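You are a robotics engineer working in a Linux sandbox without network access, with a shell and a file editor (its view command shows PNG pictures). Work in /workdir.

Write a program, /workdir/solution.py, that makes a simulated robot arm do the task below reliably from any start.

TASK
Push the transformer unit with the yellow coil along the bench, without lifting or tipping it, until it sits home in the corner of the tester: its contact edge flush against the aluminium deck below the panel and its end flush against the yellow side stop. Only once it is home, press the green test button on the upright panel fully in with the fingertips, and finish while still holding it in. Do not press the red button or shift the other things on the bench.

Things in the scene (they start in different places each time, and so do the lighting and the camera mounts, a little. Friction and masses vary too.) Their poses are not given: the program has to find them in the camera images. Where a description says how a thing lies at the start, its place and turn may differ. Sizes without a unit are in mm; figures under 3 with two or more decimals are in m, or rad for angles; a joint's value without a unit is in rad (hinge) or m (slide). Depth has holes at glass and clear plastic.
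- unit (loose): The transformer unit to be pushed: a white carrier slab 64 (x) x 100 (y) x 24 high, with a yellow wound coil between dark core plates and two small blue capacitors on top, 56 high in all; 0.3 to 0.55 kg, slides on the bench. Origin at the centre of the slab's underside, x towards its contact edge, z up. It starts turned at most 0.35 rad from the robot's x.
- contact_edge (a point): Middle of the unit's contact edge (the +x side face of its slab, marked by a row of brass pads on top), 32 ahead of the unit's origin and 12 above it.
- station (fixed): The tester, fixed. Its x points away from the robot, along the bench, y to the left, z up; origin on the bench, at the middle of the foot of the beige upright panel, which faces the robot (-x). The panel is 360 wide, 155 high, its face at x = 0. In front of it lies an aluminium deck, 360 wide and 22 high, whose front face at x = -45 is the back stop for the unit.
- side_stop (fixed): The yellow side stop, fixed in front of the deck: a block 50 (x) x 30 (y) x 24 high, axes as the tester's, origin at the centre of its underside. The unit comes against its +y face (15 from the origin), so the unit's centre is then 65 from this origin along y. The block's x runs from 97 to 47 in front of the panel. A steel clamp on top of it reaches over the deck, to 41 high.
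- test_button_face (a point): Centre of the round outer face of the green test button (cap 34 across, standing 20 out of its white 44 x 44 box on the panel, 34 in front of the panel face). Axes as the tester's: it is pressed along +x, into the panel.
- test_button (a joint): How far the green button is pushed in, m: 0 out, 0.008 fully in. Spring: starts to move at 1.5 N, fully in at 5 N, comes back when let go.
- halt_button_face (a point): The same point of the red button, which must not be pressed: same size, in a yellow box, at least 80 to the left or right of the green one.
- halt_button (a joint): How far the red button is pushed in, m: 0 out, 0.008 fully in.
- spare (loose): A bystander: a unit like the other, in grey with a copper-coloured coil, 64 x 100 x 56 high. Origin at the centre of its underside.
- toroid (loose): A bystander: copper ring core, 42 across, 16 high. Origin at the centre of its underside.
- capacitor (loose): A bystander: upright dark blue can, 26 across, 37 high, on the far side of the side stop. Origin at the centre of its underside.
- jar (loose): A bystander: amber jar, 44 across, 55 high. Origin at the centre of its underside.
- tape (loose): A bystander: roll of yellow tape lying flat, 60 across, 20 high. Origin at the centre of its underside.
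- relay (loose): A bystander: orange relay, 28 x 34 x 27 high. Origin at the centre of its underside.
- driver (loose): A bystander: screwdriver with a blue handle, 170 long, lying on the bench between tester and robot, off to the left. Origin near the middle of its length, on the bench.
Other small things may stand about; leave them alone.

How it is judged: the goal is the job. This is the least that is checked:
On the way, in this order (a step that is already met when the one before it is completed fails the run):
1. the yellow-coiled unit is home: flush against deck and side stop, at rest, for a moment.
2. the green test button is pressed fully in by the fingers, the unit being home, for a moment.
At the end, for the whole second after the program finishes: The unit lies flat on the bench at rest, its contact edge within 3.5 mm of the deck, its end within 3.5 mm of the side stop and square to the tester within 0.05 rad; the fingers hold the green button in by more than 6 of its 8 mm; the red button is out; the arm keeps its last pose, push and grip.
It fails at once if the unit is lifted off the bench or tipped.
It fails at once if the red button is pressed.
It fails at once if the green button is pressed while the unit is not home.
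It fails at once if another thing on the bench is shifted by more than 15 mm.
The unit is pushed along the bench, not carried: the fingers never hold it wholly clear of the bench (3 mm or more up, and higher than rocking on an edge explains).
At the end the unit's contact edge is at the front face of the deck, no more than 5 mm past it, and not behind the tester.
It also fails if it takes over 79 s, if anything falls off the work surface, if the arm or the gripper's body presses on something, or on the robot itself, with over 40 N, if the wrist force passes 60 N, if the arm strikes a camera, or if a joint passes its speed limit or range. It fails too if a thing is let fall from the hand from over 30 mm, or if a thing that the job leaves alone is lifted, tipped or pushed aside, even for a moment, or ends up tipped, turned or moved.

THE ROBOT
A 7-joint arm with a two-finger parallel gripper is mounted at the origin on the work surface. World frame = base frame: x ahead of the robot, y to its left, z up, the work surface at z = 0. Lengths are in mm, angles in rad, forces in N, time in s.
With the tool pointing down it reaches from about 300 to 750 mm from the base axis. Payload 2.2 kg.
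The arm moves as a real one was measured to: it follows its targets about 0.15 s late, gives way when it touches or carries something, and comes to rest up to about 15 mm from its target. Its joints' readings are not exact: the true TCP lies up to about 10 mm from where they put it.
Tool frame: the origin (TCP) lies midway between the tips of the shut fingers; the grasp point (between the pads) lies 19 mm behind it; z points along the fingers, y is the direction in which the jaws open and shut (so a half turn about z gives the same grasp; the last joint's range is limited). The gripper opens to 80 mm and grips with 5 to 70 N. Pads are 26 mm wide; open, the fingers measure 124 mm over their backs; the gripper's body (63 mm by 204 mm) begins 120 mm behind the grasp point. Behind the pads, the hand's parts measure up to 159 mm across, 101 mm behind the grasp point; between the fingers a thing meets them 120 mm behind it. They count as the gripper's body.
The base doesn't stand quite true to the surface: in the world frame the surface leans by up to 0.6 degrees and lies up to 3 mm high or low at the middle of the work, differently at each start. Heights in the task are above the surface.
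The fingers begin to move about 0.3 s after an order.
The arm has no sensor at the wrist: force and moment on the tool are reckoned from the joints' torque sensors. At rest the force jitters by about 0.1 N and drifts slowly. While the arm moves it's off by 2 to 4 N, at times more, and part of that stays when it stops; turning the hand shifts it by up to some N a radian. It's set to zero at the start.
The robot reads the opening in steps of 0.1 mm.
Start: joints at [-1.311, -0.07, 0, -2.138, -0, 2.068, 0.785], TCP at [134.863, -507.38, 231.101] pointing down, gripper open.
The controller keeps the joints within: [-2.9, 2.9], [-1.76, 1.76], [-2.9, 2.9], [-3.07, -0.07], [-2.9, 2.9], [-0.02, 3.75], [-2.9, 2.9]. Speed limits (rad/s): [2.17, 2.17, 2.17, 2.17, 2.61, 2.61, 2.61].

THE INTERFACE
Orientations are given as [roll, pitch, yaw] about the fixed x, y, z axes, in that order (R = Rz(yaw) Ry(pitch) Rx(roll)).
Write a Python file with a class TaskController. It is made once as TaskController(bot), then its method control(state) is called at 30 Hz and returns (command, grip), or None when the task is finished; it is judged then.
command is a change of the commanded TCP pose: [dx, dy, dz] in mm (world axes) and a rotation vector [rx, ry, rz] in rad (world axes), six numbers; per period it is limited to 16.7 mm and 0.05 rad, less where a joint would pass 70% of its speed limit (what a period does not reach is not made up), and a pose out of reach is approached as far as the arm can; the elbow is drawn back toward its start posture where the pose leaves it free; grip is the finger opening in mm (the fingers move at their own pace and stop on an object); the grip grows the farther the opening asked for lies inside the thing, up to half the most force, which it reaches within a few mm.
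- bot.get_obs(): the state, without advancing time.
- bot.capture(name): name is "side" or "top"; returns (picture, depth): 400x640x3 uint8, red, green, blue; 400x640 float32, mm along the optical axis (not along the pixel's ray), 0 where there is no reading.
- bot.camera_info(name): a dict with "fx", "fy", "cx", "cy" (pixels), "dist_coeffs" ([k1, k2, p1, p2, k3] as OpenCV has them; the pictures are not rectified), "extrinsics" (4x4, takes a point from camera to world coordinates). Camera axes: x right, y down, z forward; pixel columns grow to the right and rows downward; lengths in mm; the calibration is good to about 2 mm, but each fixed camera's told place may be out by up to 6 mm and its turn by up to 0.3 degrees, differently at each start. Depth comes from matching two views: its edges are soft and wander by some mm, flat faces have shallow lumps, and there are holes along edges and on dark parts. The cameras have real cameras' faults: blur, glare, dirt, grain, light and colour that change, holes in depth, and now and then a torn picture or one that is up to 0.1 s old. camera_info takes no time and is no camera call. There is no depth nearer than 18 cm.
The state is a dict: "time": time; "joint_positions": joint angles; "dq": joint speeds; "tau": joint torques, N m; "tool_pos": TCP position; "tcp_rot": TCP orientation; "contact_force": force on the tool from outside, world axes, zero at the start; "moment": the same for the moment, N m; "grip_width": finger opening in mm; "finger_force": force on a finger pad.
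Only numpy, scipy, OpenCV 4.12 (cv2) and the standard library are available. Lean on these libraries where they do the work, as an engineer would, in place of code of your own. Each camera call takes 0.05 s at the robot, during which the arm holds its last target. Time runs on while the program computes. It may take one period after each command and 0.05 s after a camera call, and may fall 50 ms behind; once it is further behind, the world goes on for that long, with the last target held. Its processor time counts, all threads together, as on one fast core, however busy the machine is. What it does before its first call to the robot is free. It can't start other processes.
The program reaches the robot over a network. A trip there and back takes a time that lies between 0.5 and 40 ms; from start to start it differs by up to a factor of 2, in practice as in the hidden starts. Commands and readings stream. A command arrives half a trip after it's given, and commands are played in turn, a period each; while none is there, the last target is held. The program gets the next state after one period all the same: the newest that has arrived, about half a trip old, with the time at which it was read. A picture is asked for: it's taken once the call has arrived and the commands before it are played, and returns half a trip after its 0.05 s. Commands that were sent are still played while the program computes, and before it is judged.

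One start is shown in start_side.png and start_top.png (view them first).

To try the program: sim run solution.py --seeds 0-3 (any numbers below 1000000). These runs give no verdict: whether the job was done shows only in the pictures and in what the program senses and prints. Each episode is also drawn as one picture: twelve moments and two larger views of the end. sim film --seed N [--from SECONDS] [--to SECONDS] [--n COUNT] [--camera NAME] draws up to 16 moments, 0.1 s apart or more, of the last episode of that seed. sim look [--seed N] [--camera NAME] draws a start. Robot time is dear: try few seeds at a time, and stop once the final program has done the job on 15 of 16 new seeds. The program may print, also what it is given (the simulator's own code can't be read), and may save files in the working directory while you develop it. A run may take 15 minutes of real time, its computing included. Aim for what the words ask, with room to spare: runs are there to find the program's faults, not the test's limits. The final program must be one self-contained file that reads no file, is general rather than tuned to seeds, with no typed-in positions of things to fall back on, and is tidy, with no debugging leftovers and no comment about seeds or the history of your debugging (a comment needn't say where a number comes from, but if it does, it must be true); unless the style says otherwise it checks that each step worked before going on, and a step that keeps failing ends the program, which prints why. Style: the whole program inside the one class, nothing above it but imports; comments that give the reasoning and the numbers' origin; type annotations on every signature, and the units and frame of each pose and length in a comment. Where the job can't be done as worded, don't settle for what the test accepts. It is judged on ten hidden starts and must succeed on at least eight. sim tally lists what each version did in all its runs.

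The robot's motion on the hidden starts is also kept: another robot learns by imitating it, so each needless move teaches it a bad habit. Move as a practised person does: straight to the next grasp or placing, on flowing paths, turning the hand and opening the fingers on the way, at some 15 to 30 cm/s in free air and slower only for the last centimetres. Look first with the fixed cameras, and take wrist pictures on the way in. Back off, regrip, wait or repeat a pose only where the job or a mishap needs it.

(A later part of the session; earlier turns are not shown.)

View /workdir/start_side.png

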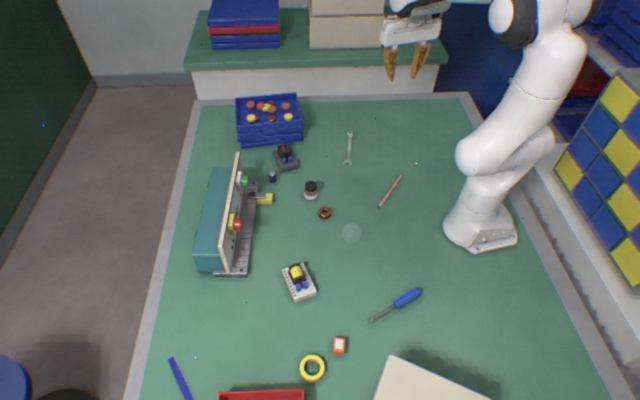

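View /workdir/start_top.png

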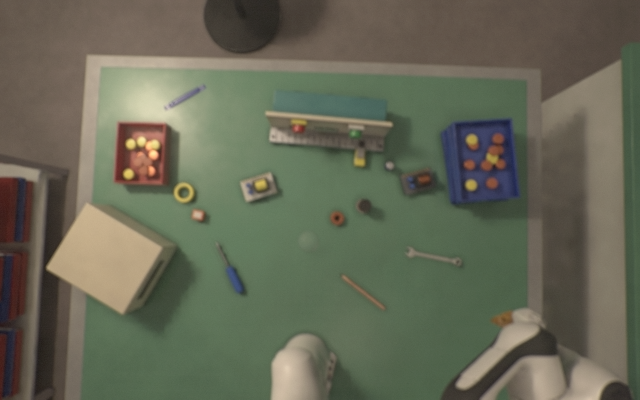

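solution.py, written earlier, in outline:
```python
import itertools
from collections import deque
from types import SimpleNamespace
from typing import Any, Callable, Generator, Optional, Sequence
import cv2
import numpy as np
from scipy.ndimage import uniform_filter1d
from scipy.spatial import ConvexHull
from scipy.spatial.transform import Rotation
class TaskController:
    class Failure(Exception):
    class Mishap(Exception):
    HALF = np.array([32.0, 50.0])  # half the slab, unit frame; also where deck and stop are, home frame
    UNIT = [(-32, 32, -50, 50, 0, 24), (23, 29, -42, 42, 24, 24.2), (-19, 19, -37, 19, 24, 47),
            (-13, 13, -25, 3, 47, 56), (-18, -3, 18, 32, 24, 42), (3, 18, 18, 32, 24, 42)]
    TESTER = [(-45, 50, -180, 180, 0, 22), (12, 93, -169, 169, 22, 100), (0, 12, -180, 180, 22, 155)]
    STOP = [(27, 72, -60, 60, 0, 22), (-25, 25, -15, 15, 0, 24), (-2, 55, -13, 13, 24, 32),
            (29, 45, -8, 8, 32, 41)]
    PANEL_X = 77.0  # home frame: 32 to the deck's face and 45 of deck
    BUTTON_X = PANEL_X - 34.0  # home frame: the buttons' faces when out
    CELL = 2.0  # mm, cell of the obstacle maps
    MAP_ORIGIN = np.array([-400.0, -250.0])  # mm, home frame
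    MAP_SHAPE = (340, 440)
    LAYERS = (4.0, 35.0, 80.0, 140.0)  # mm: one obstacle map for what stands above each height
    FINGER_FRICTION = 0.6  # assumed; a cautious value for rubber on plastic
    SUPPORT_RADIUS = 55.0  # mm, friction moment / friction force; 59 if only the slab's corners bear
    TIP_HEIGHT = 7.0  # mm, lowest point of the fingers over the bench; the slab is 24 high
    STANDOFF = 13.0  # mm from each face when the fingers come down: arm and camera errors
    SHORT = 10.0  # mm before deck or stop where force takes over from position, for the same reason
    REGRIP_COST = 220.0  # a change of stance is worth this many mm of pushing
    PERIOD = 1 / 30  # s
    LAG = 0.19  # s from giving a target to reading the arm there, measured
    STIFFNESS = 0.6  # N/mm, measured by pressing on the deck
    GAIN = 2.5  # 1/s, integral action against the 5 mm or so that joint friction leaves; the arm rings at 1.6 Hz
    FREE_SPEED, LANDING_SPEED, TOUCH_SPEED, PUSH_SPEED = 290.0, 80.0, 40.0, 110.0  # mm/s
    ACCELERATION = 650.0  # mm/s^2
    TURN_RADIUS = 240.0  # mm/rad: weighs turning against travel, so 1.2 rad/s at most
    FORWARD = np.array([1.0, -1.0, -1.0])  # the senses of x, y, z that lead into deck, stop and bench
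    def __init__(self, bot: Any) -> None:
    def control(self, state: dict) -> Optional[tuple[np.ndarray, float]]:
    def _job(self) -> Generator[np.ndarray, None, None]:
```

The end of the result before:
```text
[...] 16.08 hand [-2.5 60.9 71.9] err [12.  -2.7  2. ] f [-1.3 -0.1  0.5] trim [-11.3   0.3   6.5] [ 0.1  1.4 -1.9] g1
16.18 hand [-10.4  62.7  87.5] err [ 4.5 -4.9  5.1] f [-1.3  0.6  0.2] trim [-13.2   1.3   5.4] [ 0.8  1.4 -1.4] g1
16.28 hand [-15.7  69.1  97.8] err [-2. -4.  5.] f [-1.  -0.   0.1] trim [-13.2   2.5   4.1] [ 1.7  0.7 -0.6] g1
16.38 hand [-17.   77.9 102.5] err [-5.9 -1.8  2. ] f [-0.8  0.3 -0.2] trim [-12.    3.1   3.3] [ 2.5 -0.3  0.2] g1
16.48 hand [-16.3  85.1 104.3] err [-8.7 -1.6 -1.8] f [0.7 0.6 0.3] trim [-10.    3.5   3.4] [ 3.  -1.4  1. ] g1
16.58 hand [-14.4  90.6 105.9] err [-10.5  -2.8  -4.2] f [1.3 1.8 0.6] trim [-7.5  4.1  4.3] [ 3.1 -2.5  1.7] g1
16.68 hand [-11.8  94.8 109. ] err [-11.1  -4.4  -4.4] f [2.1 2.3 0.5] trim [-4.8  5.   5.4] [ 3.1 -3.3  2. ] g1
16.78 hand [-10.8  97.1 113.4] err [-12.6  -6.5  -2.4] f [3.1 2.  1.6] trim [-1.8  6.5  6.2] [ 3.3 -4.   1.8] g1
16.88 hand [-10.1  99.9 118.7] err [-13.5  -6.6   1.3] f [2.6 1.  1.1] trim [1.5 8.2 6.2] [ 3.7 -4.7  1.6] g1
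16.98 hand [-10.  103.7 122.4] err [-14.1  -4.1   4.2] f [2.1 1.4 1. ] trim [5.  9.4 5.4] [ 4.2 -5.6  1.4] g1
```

```bash
cd /workdir; cat > ov.py <<'E'
import sys,pickle,numpy as np,cv2
from solution import TaskController as TC
from scipy.spatial.transform import Rotation as R
def views(seed,k):
    d=pickle.load(open(f'data/run{seed}.pkl','rb'))
    class B:
        def camera_info(s,c): return d['info'][c]
    c=TC(B()); c.deck_end=d['deck_end']
    for v in c.views:
        a,b,p=d['pics'][k][v.name]; v.picture=a.astype(np.float32); v.depth=b.astype(np.float32); v.pose=p
    return c,d
if __name__=='__main__':
  T=[]
  for arg in sys.argv[1:]:
    seed,k,*u=[float(x) for x in arg.split(',')]; c,d=views(int(seed),int(k)); u=np.array(u or [0,0,0.])
    for v in c.views:
        ce=c._project(v,np.array([[u[0],u[1]+20,50.]]))[0]; s=5.5
        M=np.array([[s,0,240-s*ce[0]],[0,s,240-s*ce[1]]]); o=cv2.warpAffine(v.picture[...,::-1].astype(np.uint8),M,(480,480),flags=cv2.INTER_CUBIC)
        q=c._project(v,c._apply(c._matrix(u),c._corners([c.UNIT[0]])[0][[1,3,7,5]]))
        cv2.polylines(o,[(q*s+M[:,2]).round().astype(np.int32)],True,(0,0,255),1); cv2.putText(o,arg,(4,18),0,.6,(255,0,255),2); T.append(o)
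  while len(T)%4: T.append(T[0]*0)
  cv2.imwrite('f.png',np.vstack([np.hstack(T[i:i+4]) for i in range(0,len(T),4)]))
E
python3 ov.py 11,1,0,85,0 11,3 14,1,-55,290,0.07 14,3 6,1 3,1
```

View /workdir/f.png

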